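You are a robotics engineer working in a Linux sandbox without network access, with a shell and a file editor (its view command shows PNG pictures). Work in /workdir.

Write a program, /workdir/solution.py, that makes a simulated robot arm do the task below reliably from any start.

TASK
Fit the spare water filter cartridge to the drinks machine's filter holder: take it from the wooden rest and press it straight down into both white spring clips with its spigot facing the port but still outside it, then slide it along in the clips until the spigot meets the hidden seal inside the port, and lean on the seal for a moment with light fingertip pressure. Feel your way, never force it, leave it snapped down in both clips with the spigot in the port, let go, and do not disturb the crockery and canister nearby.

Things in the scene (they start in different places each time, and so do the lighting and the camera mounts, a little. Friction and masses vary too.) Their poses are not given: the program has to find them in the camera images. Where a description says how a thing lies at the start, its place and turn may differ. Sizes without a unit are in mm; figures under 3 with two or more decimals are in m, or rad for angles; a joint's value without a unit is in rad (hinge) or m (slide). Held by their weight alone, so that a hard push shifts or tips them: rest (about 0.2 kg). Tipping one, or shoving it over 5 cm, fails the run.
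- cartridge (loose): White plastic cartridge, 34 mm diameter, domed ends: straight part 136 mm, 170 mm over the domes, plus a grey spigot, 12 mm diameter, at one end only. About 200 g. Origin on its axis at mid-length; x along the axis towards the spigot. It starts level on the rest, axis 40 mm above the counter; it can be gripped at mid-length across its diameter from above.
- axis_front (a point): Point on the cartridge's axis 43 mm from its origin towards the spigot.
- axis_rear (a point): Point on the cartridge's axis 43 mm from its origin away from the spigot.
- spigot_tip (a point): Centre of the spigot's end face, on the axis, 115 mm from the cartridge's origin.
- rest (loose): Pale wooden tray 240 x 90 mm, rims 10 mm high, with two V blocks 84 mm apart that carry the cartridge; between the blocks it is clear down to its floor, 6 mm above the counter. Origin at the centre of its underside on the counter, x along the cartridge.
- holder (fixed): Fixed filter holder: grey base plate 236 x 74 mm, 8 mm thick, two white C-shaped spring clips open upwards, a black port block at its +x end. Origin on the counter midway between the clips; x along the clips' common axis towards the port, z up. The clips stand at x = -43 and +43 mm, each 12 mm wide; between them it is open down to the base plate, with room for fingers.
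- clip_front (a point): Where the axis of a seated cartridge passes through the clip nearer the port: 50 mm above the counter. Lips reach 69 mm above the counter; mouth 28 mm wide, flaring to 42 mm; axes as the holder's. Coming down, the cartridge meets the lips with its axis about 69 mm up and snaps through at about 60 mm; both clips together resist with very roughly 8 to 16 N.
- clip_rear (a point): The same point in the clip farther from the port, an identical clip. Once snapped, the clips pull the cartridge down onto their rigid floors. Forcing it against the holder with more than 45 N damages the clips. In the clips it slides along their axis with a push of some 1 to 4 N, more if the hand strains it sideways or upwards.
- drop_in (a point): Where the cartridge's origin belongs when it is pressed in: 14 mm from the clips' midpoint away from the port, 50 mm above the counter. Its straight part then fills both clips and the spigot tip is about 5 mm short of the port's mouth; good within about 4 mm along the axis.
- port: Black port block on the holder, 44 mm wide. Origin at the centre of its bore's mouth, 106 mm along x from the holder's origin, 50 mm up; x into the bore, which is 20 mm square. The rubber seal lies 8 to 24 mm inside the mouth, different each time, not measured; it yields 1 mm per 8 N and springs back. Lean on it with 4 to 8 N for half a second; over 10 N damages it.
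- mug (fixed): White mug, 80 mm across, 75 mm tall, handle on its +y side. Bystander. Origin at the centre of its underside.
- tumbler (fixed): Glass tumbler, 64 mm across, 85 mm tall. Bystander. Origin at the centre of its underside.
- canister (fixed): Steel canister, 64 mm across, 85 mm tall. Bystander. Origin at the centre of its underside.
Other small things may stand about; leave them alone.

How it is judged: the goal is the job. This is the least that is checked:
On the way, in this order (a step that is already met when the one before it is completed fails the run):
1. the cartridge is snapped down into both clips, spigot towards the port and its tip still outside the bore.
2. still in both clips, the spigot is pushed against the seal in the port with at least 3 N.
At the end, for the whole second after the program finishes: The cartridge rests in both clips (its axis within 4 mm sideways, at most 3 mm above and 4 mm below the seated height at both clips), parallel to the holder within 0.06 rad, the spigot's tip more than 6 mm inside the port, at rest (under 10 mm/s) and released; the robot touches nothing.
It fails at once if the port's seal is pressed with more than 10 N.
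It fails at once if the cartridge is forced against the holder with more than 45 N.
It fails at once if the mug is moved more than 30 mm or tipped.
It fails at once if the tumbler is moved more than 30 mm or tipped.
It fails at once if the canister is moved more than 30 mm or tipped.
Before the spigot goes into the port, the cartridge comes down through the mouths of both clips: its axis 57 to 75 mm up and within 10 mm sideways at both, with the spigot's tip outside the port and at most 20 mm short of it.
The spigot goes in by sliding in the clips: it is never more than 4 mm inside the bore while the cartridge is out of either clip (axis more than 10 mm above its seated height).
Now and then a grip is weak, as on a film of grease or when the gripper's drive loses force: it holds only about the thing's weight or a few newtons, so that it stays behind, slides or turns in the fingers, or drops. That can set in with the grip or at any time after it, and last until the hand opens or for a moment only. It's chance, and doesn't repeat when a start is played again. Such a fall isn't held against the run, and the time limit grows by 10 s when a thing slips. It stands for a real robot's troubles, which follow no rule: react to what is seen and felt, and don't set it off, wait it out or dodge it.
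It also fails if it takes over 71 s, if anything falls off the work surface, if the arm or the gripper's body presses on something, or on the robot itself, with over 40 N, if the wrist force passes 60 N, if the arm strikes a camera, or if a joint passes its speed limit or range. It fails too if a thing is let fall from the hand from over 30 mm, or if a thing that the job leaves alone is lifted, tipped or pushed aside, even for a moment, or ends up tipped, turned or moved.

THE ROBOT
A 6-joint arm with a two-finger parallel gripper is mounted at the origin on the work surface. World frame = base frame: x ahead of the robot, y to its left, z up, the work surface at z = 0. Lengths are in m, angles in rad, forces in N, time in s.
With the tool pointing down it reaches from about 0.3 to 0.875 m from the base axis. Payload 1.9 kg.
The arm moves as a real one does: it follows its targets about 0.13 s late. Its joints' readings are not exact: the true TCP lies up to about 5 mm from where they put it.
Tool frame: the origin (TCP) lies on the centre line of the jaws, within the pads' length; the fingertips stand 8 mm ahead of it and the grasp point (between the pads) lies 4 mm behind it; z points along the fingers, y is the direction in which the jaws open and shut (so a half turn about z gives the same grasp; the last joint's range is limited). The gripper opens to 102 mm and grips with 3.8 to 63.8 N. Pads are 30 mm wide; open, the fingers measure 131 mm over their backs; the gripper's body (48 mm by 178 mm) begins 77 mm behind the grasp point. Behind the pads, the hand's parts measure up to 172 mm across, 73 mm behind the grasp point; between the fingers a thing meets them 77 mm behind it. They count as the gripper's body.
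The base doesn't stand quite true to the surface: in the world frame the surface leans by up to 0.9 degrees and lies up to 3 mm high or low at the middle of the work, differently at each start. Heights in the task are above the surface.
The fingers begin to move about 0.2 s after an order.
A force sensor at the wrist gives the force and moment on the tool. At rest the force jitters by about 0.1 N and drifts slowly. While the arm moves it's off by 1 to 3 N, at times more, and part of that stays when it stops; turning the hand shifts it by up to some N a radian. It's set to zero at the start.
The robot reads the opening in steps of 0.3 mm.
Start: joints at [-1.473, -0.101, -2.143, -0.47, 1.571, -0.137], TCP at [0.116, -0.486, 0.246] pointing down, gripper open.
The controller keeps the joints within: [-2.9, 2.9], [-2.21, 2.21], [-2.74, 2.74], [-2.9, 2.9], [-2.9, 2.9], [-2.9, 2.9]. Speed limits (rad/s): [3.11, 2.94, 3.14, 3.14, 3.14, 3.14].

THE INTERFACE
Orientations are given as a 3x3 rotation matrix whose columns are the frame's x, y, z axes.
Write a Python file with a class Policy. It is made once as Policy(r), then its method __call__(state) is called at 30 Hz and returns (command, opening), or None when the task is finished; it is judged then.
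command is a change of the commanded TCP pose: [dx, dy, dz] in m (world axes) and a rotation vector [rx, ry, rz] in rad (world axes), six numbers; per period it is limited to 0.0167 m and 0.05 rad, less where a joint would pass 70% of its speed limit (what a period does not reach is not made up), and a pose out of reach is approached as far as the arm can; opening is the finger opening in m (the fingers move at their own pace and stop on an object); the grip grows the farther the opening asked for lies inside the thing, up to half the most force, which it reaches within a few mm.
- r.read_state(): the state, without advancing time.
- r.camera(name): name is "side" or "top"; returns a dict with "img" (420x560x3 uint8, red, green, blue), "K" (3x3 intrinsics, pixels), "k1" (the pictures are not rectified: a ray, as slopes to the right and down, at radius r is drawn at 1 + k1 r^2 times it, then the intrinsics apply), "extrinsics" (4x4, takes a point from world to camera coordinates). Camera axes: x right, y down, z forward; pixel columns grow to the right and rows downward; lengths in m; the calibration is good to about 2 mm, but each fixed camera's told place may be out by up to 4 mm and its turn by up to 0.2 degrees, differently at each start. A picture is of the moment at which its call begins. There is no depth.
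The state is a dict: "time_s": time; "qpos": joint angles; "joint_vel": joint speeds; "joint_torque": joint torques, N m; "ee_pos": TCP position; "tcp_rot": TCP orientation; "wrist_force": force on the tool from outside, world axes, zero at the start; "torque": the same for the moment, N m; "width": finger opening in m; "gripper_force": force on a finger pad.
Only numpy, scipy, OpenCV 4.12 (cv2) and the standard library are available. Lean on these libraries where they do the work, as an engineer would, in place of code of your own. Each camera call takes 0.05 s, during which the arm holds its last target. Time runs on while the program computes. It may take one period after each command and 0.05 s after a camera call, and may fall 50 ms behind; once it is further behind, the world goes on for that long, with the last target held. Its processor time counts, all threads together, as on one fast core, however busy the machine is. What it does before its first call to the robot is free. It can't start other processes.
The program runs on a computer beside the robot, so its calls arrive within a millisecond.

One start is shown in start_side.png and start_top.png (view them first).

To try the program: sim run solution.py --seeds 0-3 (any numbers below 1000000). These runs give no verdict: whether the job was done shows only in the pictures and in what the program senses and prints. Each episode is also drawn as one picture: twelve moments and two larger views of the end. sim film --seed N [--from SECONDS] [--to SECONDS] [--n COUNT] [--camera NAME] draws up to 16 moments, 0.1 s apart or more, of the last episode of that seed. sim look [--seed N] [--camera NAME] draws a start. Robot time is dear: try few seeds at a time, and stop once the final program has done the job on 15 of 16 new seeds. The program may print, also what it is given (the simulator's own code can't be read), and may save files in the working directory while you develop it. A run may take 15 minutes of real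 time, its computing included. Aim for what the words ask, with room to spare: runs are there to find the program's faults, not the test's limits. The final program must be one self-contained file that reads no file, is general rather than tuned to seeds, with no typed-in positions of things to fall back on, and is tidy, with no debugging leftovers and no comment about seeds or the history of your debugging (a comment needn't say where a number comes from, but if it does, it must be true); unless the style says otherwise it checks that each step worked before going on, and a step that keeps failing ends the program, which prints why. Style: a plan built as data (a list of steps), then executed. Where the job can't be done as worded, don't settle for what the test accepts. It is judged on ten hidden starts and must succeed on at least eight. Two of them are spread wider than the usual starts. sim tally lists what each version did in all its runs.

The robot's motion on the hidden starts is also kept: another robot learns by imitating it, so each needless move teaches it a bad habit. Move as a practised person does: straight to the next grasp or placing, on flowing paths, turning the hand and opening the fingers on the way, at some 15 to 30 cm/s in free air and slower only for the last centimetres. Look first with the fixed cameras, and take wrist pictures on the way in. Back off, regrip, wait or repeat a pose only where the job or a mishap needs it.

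View /workdir/start_side.png

View /workdir/start_top.png

```bash
cd /workdir; ls -la; sim --help; sim run --help; sim look --help; sim film --help; nproc; python3 -V
```

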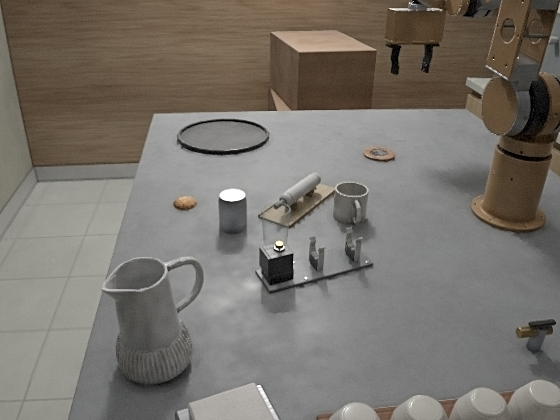

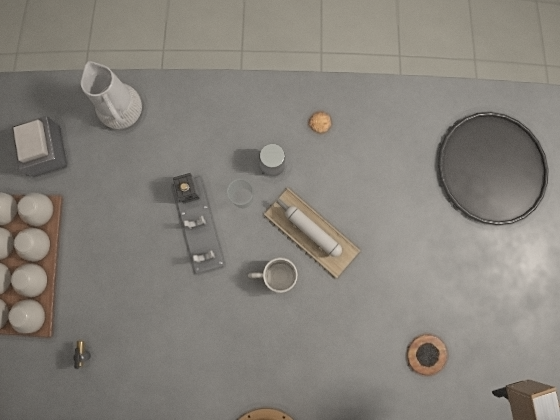

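```text
total 604
drwxr-xr-x  3 agent agent   4096 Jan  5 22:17 .
drwxr-xr-x 23 root  root    4096 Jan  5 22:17 ..
drwxr-xr-x  2 agent agent   4096 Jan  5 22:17 pics
-rw-r--r--  1 agent agent 312174 Jan  1  1970 start_side.png
-rw-r--r--  1 agent agent 289271 Jan  1  1970 start_top.png
usage: sim [-h] {run,look,film,tally} ...

positional arguments:
  {run,look,film,tally}

options:
  -h, --help            show this help message and exit
usage: sim run [-h] [--seeds SEEDS] [--film] program

positional arguments:
  program

options:
  -h, --help     show this help message and exit
  --seeds SEEDS
  --film
usage: sim look [-h] [--seed SEED] [--camera CAMERA]

options:
  -h, --help       show this help message and exit
  --seed SEED
  --camera CAMERA
usage: sim film [-h] [--seed SEED] [--from START] [--to STOP] [--n N]
                [--camera CAMERA]

options:
  -h, --help       show this help message and exit
  --seed SEED
  --from START
  --to STOP
  --n N
  --camera CAMERA
4
Python 3.13.15
```

```bash
cd /workdir; mkdir -p data; cat > cap.py <<'E'
import numpy as np, pickle, time, os
class Policy:
    def __init__(s, r):
        d={'state':r.read_state()}
        for n in ('side','top'):
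            d[n]=r.camera(n); d[n+'2']=r.camera(n)
        k='%d'%(abs(d['top']['extrinsics'][0,3])*1e9)
        pickle.dump(d,open('/workdir/data/c_%s.pkl'%k,'wb'))
        print('KEY',k)
    def __call__(s, st): return None
E
time sim run cap.py --seeds 0-11 | tee cap.log; ls data pics; sim look --seed 20; sim tally
```

```text
seed 0: ran (1.5 s)
  peaks (forces smoothed over 0.04 s; joint_speed as a share of its limit): {'wrist_N': 0.02, 'joint_speed': 0.0}
  printed:
    KEY 24292508
seed 1: ran (1.5 s)
  peaks (forces smoothed over 0.04 s; joint_speed as a share of its limit): {'wrist_N': 0.02, 'joint_speed': 0.0}
  printed:
    KEY 3584798
seed 2: ran (1.5 s)
  peaks (forces smoothed over 0.04 s; joint_speed as a share of its limit): {'wrist_N': 0.02, 'joint_speed': 0.0}
  printed:
    KEY 35667109
seed 3: ran (1.5 s)
  peaks (forces smoothed over 0.04 s; joint_speed as a share of its limit): {'wrist_N': 0.02, 'joint_speed': 0.0}
  printed:
    KEY 12453218
seed 4: ran (1.5 s)
  peaks (forces smoothed over 0.04 s; joint_speed as a share of its limit): {'wrist_N': 0.02, 'joint_speed': 0.0}
  printed:
    KEY 15662072
seed 5: ran (1.5 s)
  peaks (forces smoothed over 0.04 s; joint_speed as a share of its limit): {'wrist_N': 0.02, 'joint_speed': 0.0}
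  printed:
    KEY 16444680
seed 6: ran (1.5 s)
  peaks (forces smoothed over 0.04 s; joint_speed as a share of its limit): {'wrist_N': 0.02, 'joint_speed': 0.0}
  printed:
    KEY 35701147
seed 7: ran (1.5 s)
  peaks (forces smoothed over 0.04 s; joint_speed as a share of its limit): {'wrist_N': 0.02, 'joint_speed': 0.0}
  printed:
    KEY 18641425
seed 8: ran (1.5 s)
  peaks (forces smoothed over 0.04 s; joint_speed as a share of its limit): {'wrist_N': 0.03, 'joint_speed': 0.0}
  printed:
    KEY 47744691
seed 9: ran (1.5 s)
  peaks (forces smoothed over 0.04 s; joint_speed as a share of its limit): {'wrist_N': 0.02, 'joint_speed': 0.0}
  printed:
    KEY 6115947
seed 10: ran (1.5 s)
  peaks (forces smoothed over 0.04 s; joint_speed as a share of its limit): {'wrist_N': 0.02, 'joint_speed': 0.0}
  printed:
    KEY 45411719
seed 11: ran (1.5 s)
  peaks (forces smoothed over 0.04 s; joint_speed as a share of its limit): {'wrist_N': 0.03, 'joint_speed': 0.0}
  printed:
    KEY 1452345
12 run
data:
c_12453218.pkl
c_1452345.pkl
c_15662072.pkl
c_16444680.pkl
c_18641425.pkl
c_24292508.pkl
c_35667109.pkl
c_35701147.pkl
c_3584798.pkl
c_45411719.pkl
c_47744691.pkl
c_6115947.pkl

pics:
picture: /workdir/pics/look_1.png
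version 1, cap.py: 12 runs, on seeds 0-11; peak wrist force 0 N, highest fall 0 mm, largest shift of a thing to be left alone 0 mm
The program as it stands hasn't run.

real	0m11.222s
user	0m0.029s
sys	0m0.004s
```

```bash
cd /workdir; cat > ren.py <<'E'
import re,os,sys
t=open('cap.log').read()
for s,k in re.findall(r'seed (\d+):.*?KEY (\d+)',t,re.S):
    if os.path.exists(f'data/c_{k}.pkl'): os.rename(f'data/c_{k}.pkl',f'data/s{s}.pkl')
E
python3 ren.py; cat > m.py <<'E'
import pickle,numpy as np,cv2
np.set_printoptions(precision=4,suppress=True)
D=[pickle.load(open(f'data/s{i}.pkl','rb')) for i in range(12)]
print(D[0]['state'])
for d in D[:4]:
  for n in('top','side'):
    c=d[n];E=c['extrinsics'];print(n,c['K'].ravel(),c['k1'],-E[:3,:3].T@E[:3,3],E[2,:3], np.std(c['img'].astype(float)-d[n+'2']['img']))
for n in('top','side'):
    cv2.imwrite(f'pics/all_{n}.png',np.vstack([np.hstack([D[j*3+i][n]['img'] for i in range(3)]) for j in range(4)])[...,::-1])
E
python3 m.py; python3 -c "import matplotlib"
```

View /workdir/pics/all_top.png

View /workdir/pics/all_side.png

```text
{'time_s': 0.0, 'qpos': array([-1.473 , -0.1013, -2.1426, -0.4698,  1.5708, -0.137 ]), 'joint_vel': array([ 0.0009, -0.0003, -0.0014, -0.0007, -0.0011, -0.0001]), 'joint_torque': array([ -0.0557, -18.2237,  21.2006,  -4.5369,  -0.0003,   0.007 ]), 'ee_pos': array([ 0.1163, -0.4861,  0.2463]), 'tcp_rot': array([[ 0.2326, -0.9726, -0.0001],
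       [-0.9726, -0.2326,  0.0008],
       [-0.0008, -0.0001, -1.    ]]), 'wrist_force': array([0., 0., 0.]), 'torque': array([-0.0001, -0.0011,  0.0007]), 'gripper_force': 0.0, 'width': 0.102024}
top [492.0778   0.     284.5395   0.     492.0778 215.2748   0.       0.
   1.    ] -0.14801222943386724 [ 0.356  -0.034   1.1855] [ 0.1818  0.0052 -0.9833] 2.5584312465993744
side [503.2491   0.     284.637    0.     503.2491 204.207    0.       0.
   1.    ] -0.10625848653336406 [0.725  0.9823 0.5811] [-0.138  -0.881  -0.4526] 2.775815634337776
top [492.0778   0.     284.5395   0.     492.0778 215.2748   0.       0.
   1.    ] -0.14801222943386724 [ 0.3556 -0.0133  1.208 ] [ 0.1779 -0.0014 -0.984 ] 2.561656826954577
side [503.2491   0.     284.637    0.     503.2491 204.207    0.       0.
   1.    ] -0.10625848653336406 [0.7316 1.0021 0.5812] [-0.146  -0.8802 -0.4516] 2.616318950415775
top [492.0778   0.     284.5395   0.     492.0778 215.2748   0.       0.
   1.    ] -0.14801222943386724 [ 0.3471 -0.0089  1.2076] [ 0.1874 -0.0149 -0.9822] 2.8464645870677154
side [503.2491   0.     284.637    0.     503.2491 204.207    0.       0.
   1.    ] -0.10625848653336406 [0.7185 0.998  0.6161] [-0.1186 -0.8726 -0.4739] 2.5247043768397304
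top [492.0778   0.     284.5395   0.     492.0778 215.2748   0.       0.
   1.    ] -0.14801222943386724 [ 0.3456 -0.0185  1.2046] [ 0.1704  0.0155 -0.9852] 2.6620100576498613
side [503.2491   0.     284.637    0.     503.2491 204.207    0.       0.
   1.    ] -0.10625848653336406 [0.6959 1.0066 0.5741] [-0.1268 -0.8938 -0.4302] 2.740941685570152
Traceback (most recent call last):
  File "<string>", line 1, in <module>
    import matplotlib
ModuleNotFoundError: No module named 'matplotlib'
```

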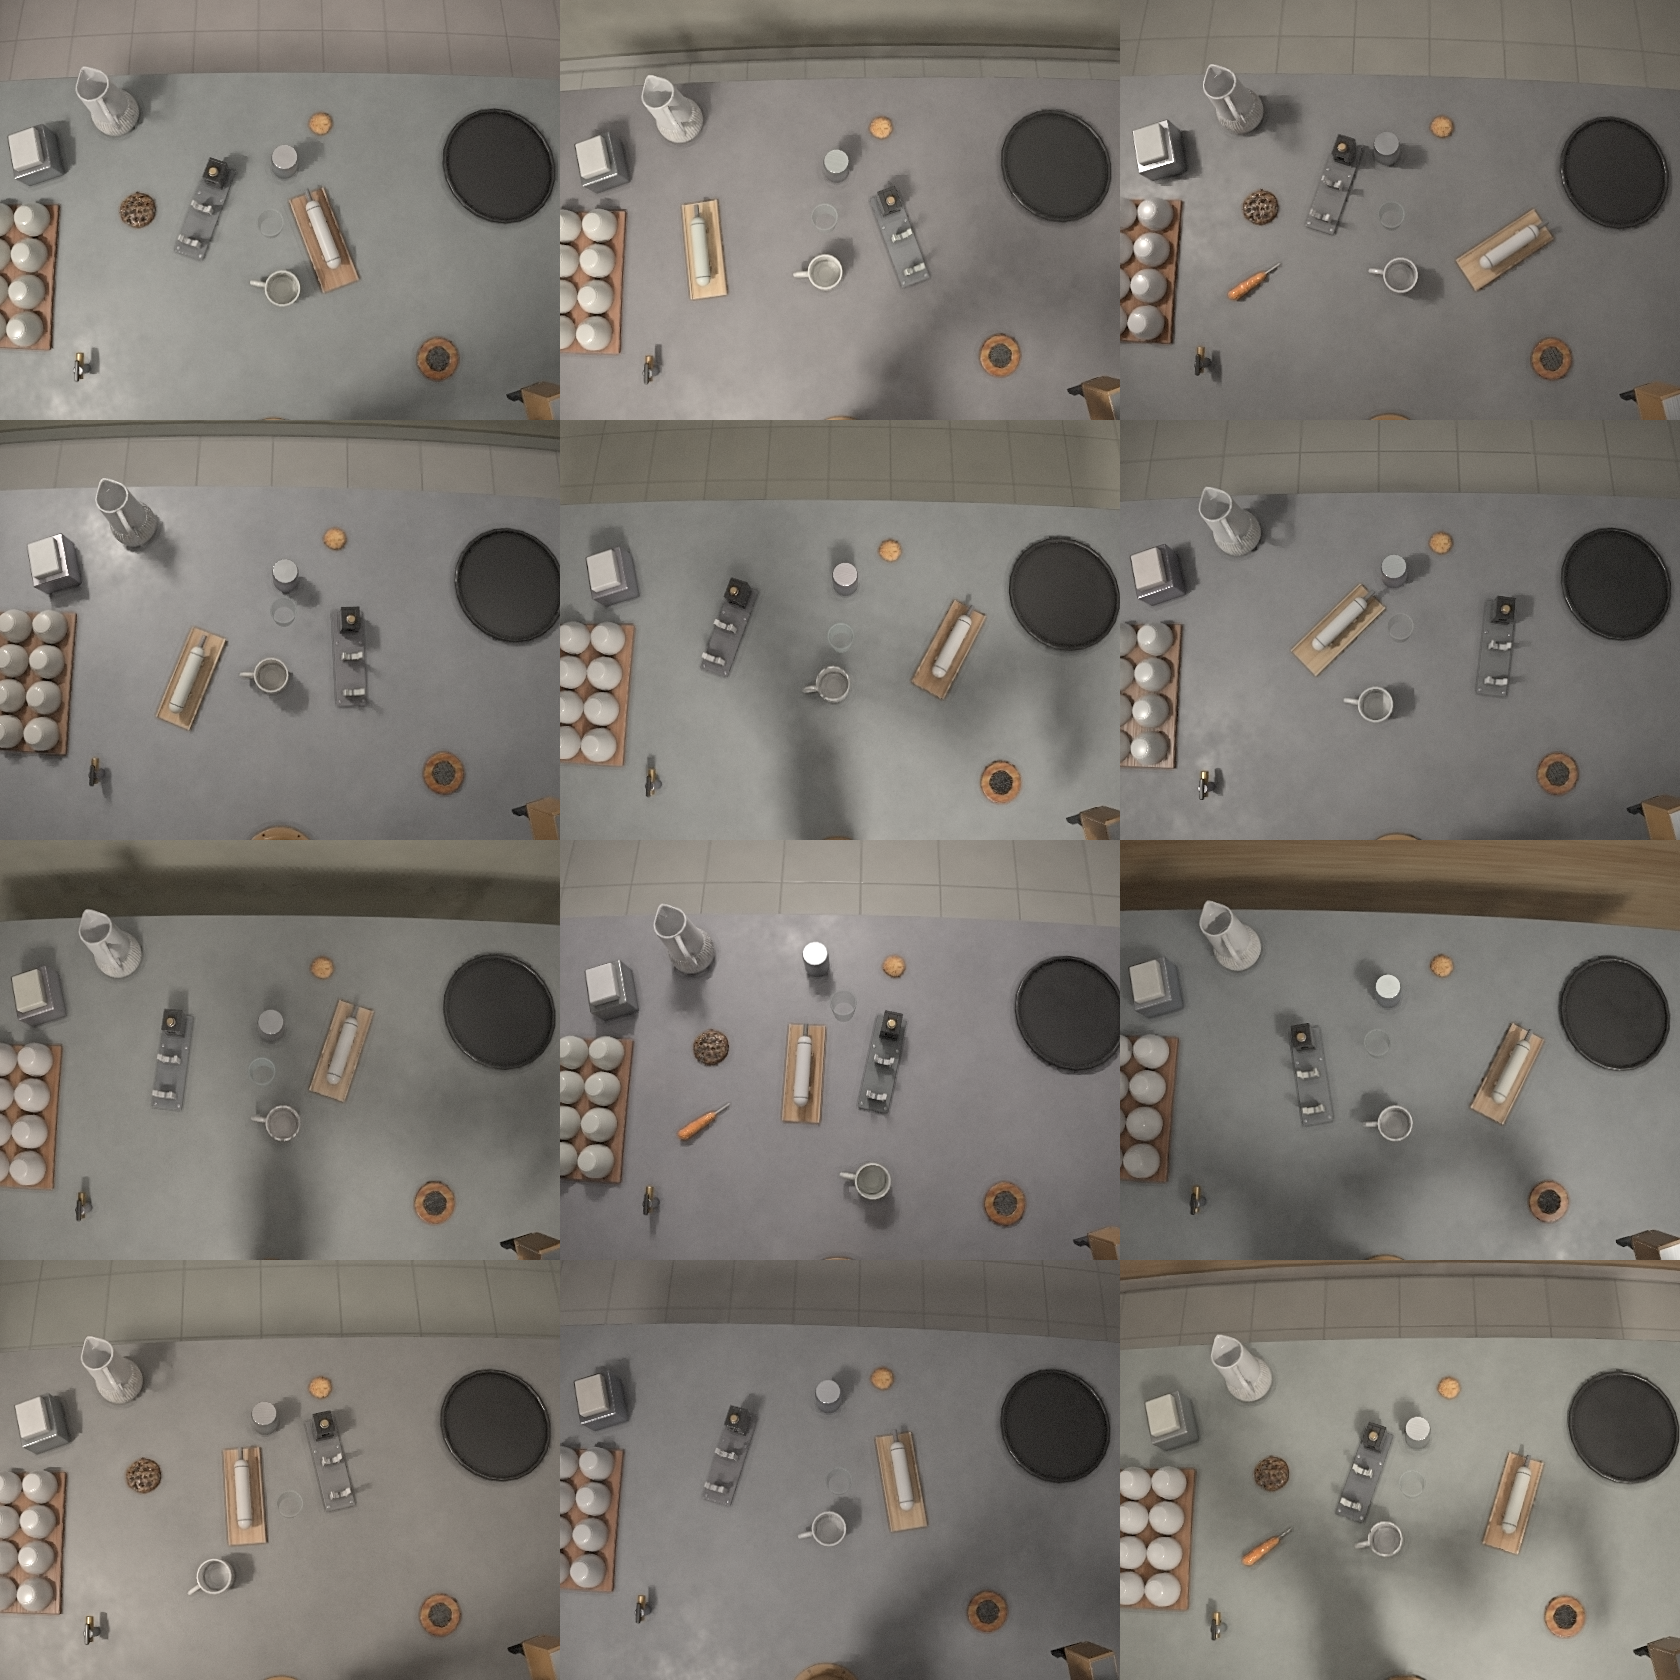

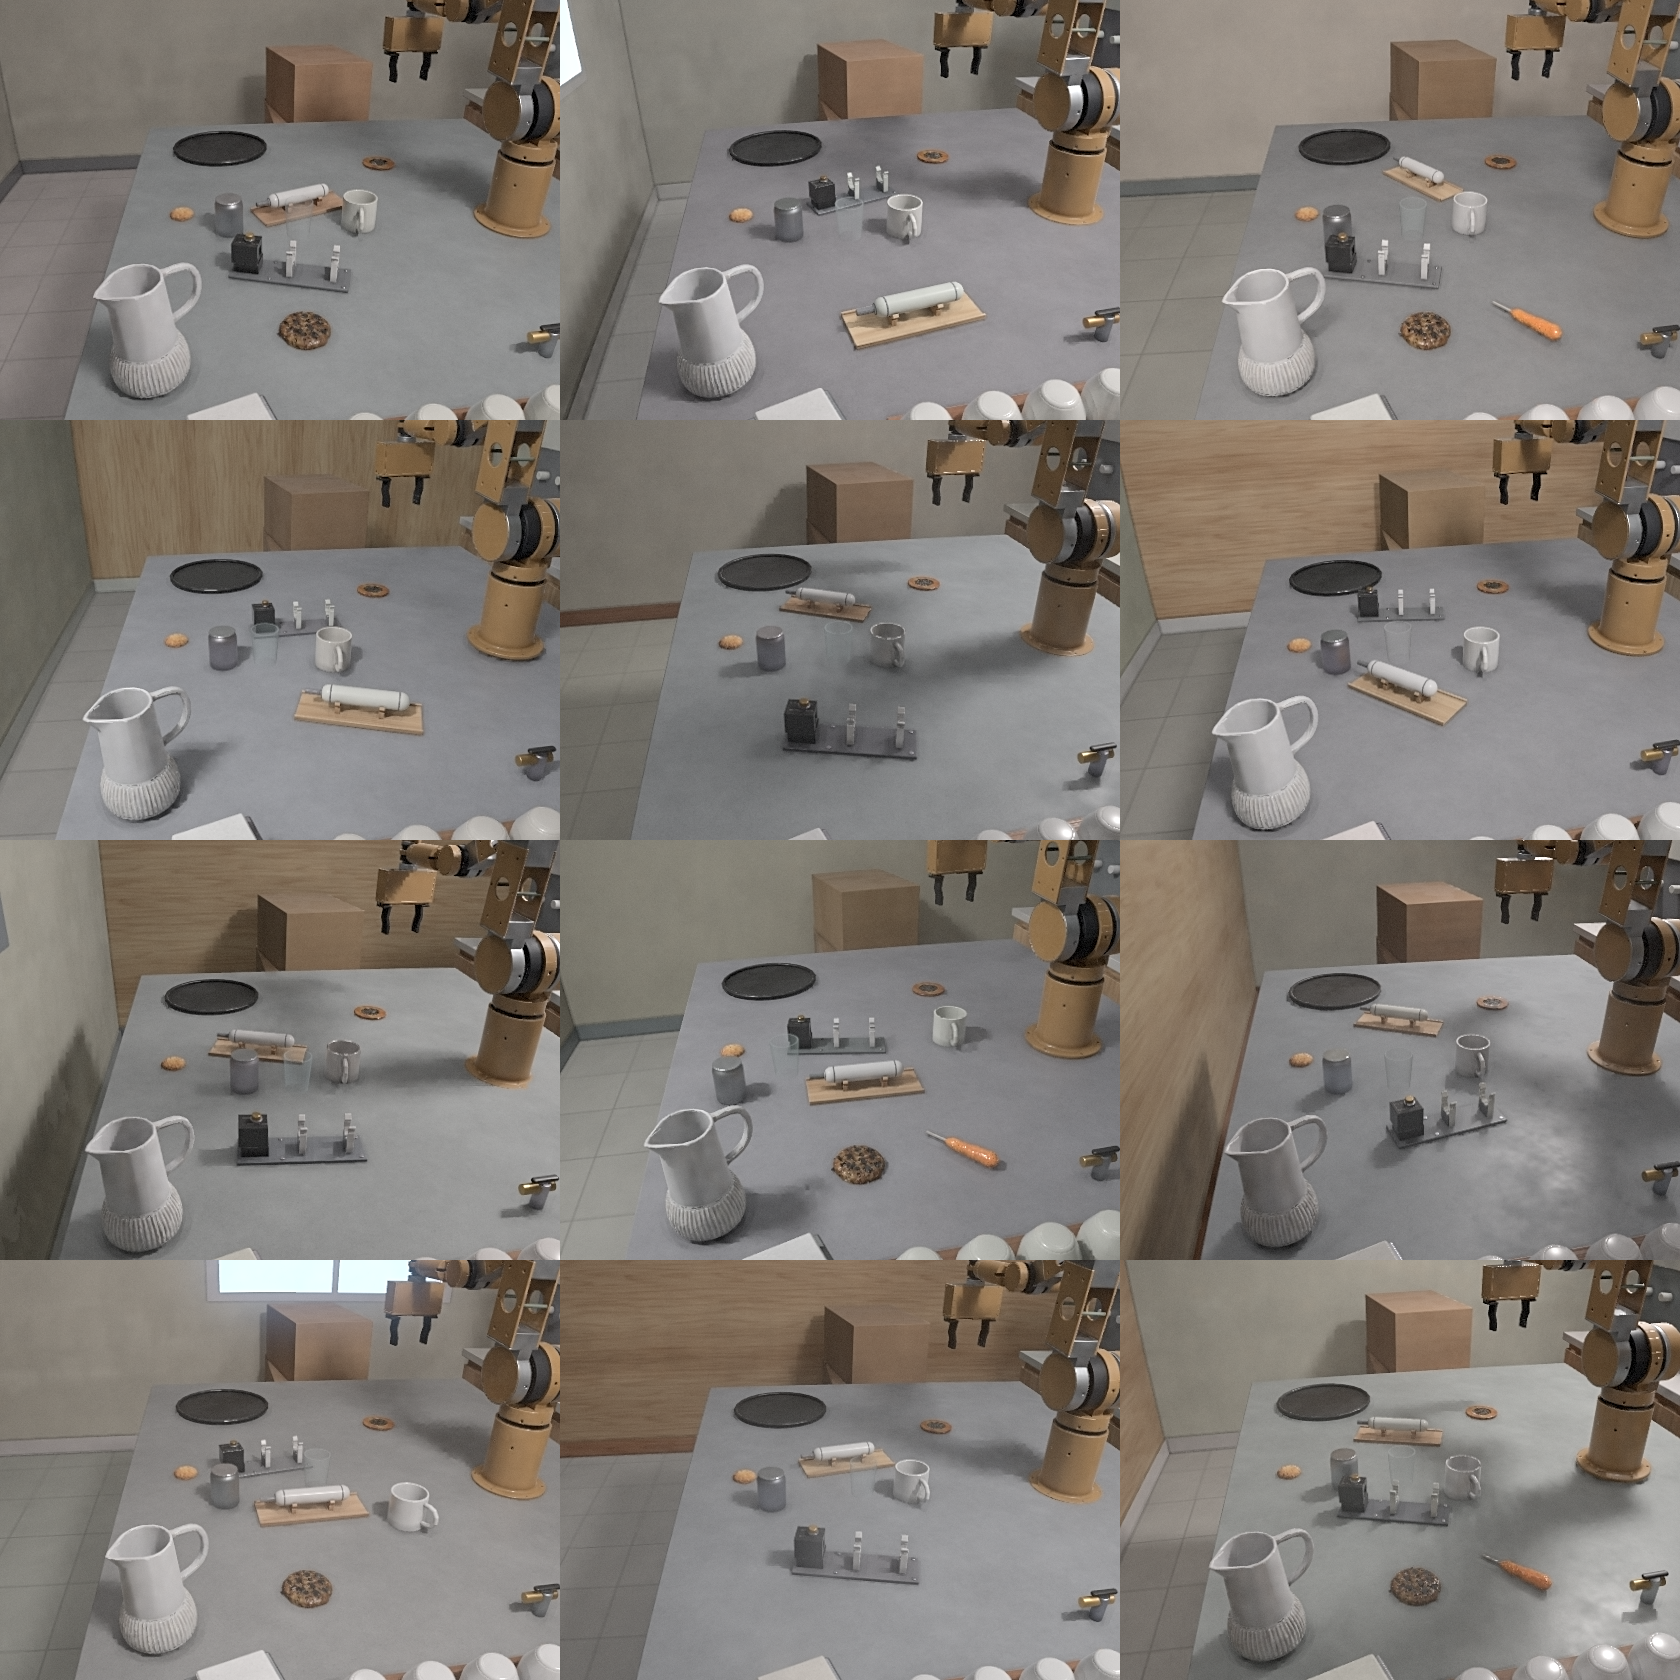

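```bash
cd /workdir; cat > m.py <<'E'
import pickle,numpy as np,cv2
D=[pickle.load(open(f'data/s{i}.pkl','rb')) for i in range(12)]
def crop(i,n,x,y,w=160,h=120,s=5):
    im=(D[i][n]['img'].astype(np.float32)+D[i][n+'2']['img'])/2
    return cv2.resize(im[y-h//2:y+h//2,x-w//2:x+w//2],None,fx=s,fy=s,interpolation=cv2.INTER_CUBIC)*1.25
a=[[crop(4,'side',290,310),crop(6,'side',300,300)],[crop(8,'side',330,275),crop(1,'side',350,310)],[crop(3,'side',360,285),crop(0,'side',290,260)]]
cv2.imwrite('pics/z1.png',np.vstack([np.hstack(r) for r in a])[...,::-1].clip(0,255).astype(np.uint8))
k=dict(w=90,h=130,s=6)
a=[[crop(0,'top',205,208,**k),crop(3,'top',350,238,**k),crop(7,'top',325,222,**k)],[crop(7,'top',245,232,**k),crop(1,'top',145,248,**k),crop(6,'top',342,210,**k)]]
cv2.imwrite('pics/z2.png',np.vstack([np.hstack(r) for r in a])[...,::-1].clip(0,255).astype(np.uint8))
E
python3 m.py
```

View /workdir/pics/z1.png

View /workdir/pics/z2.png

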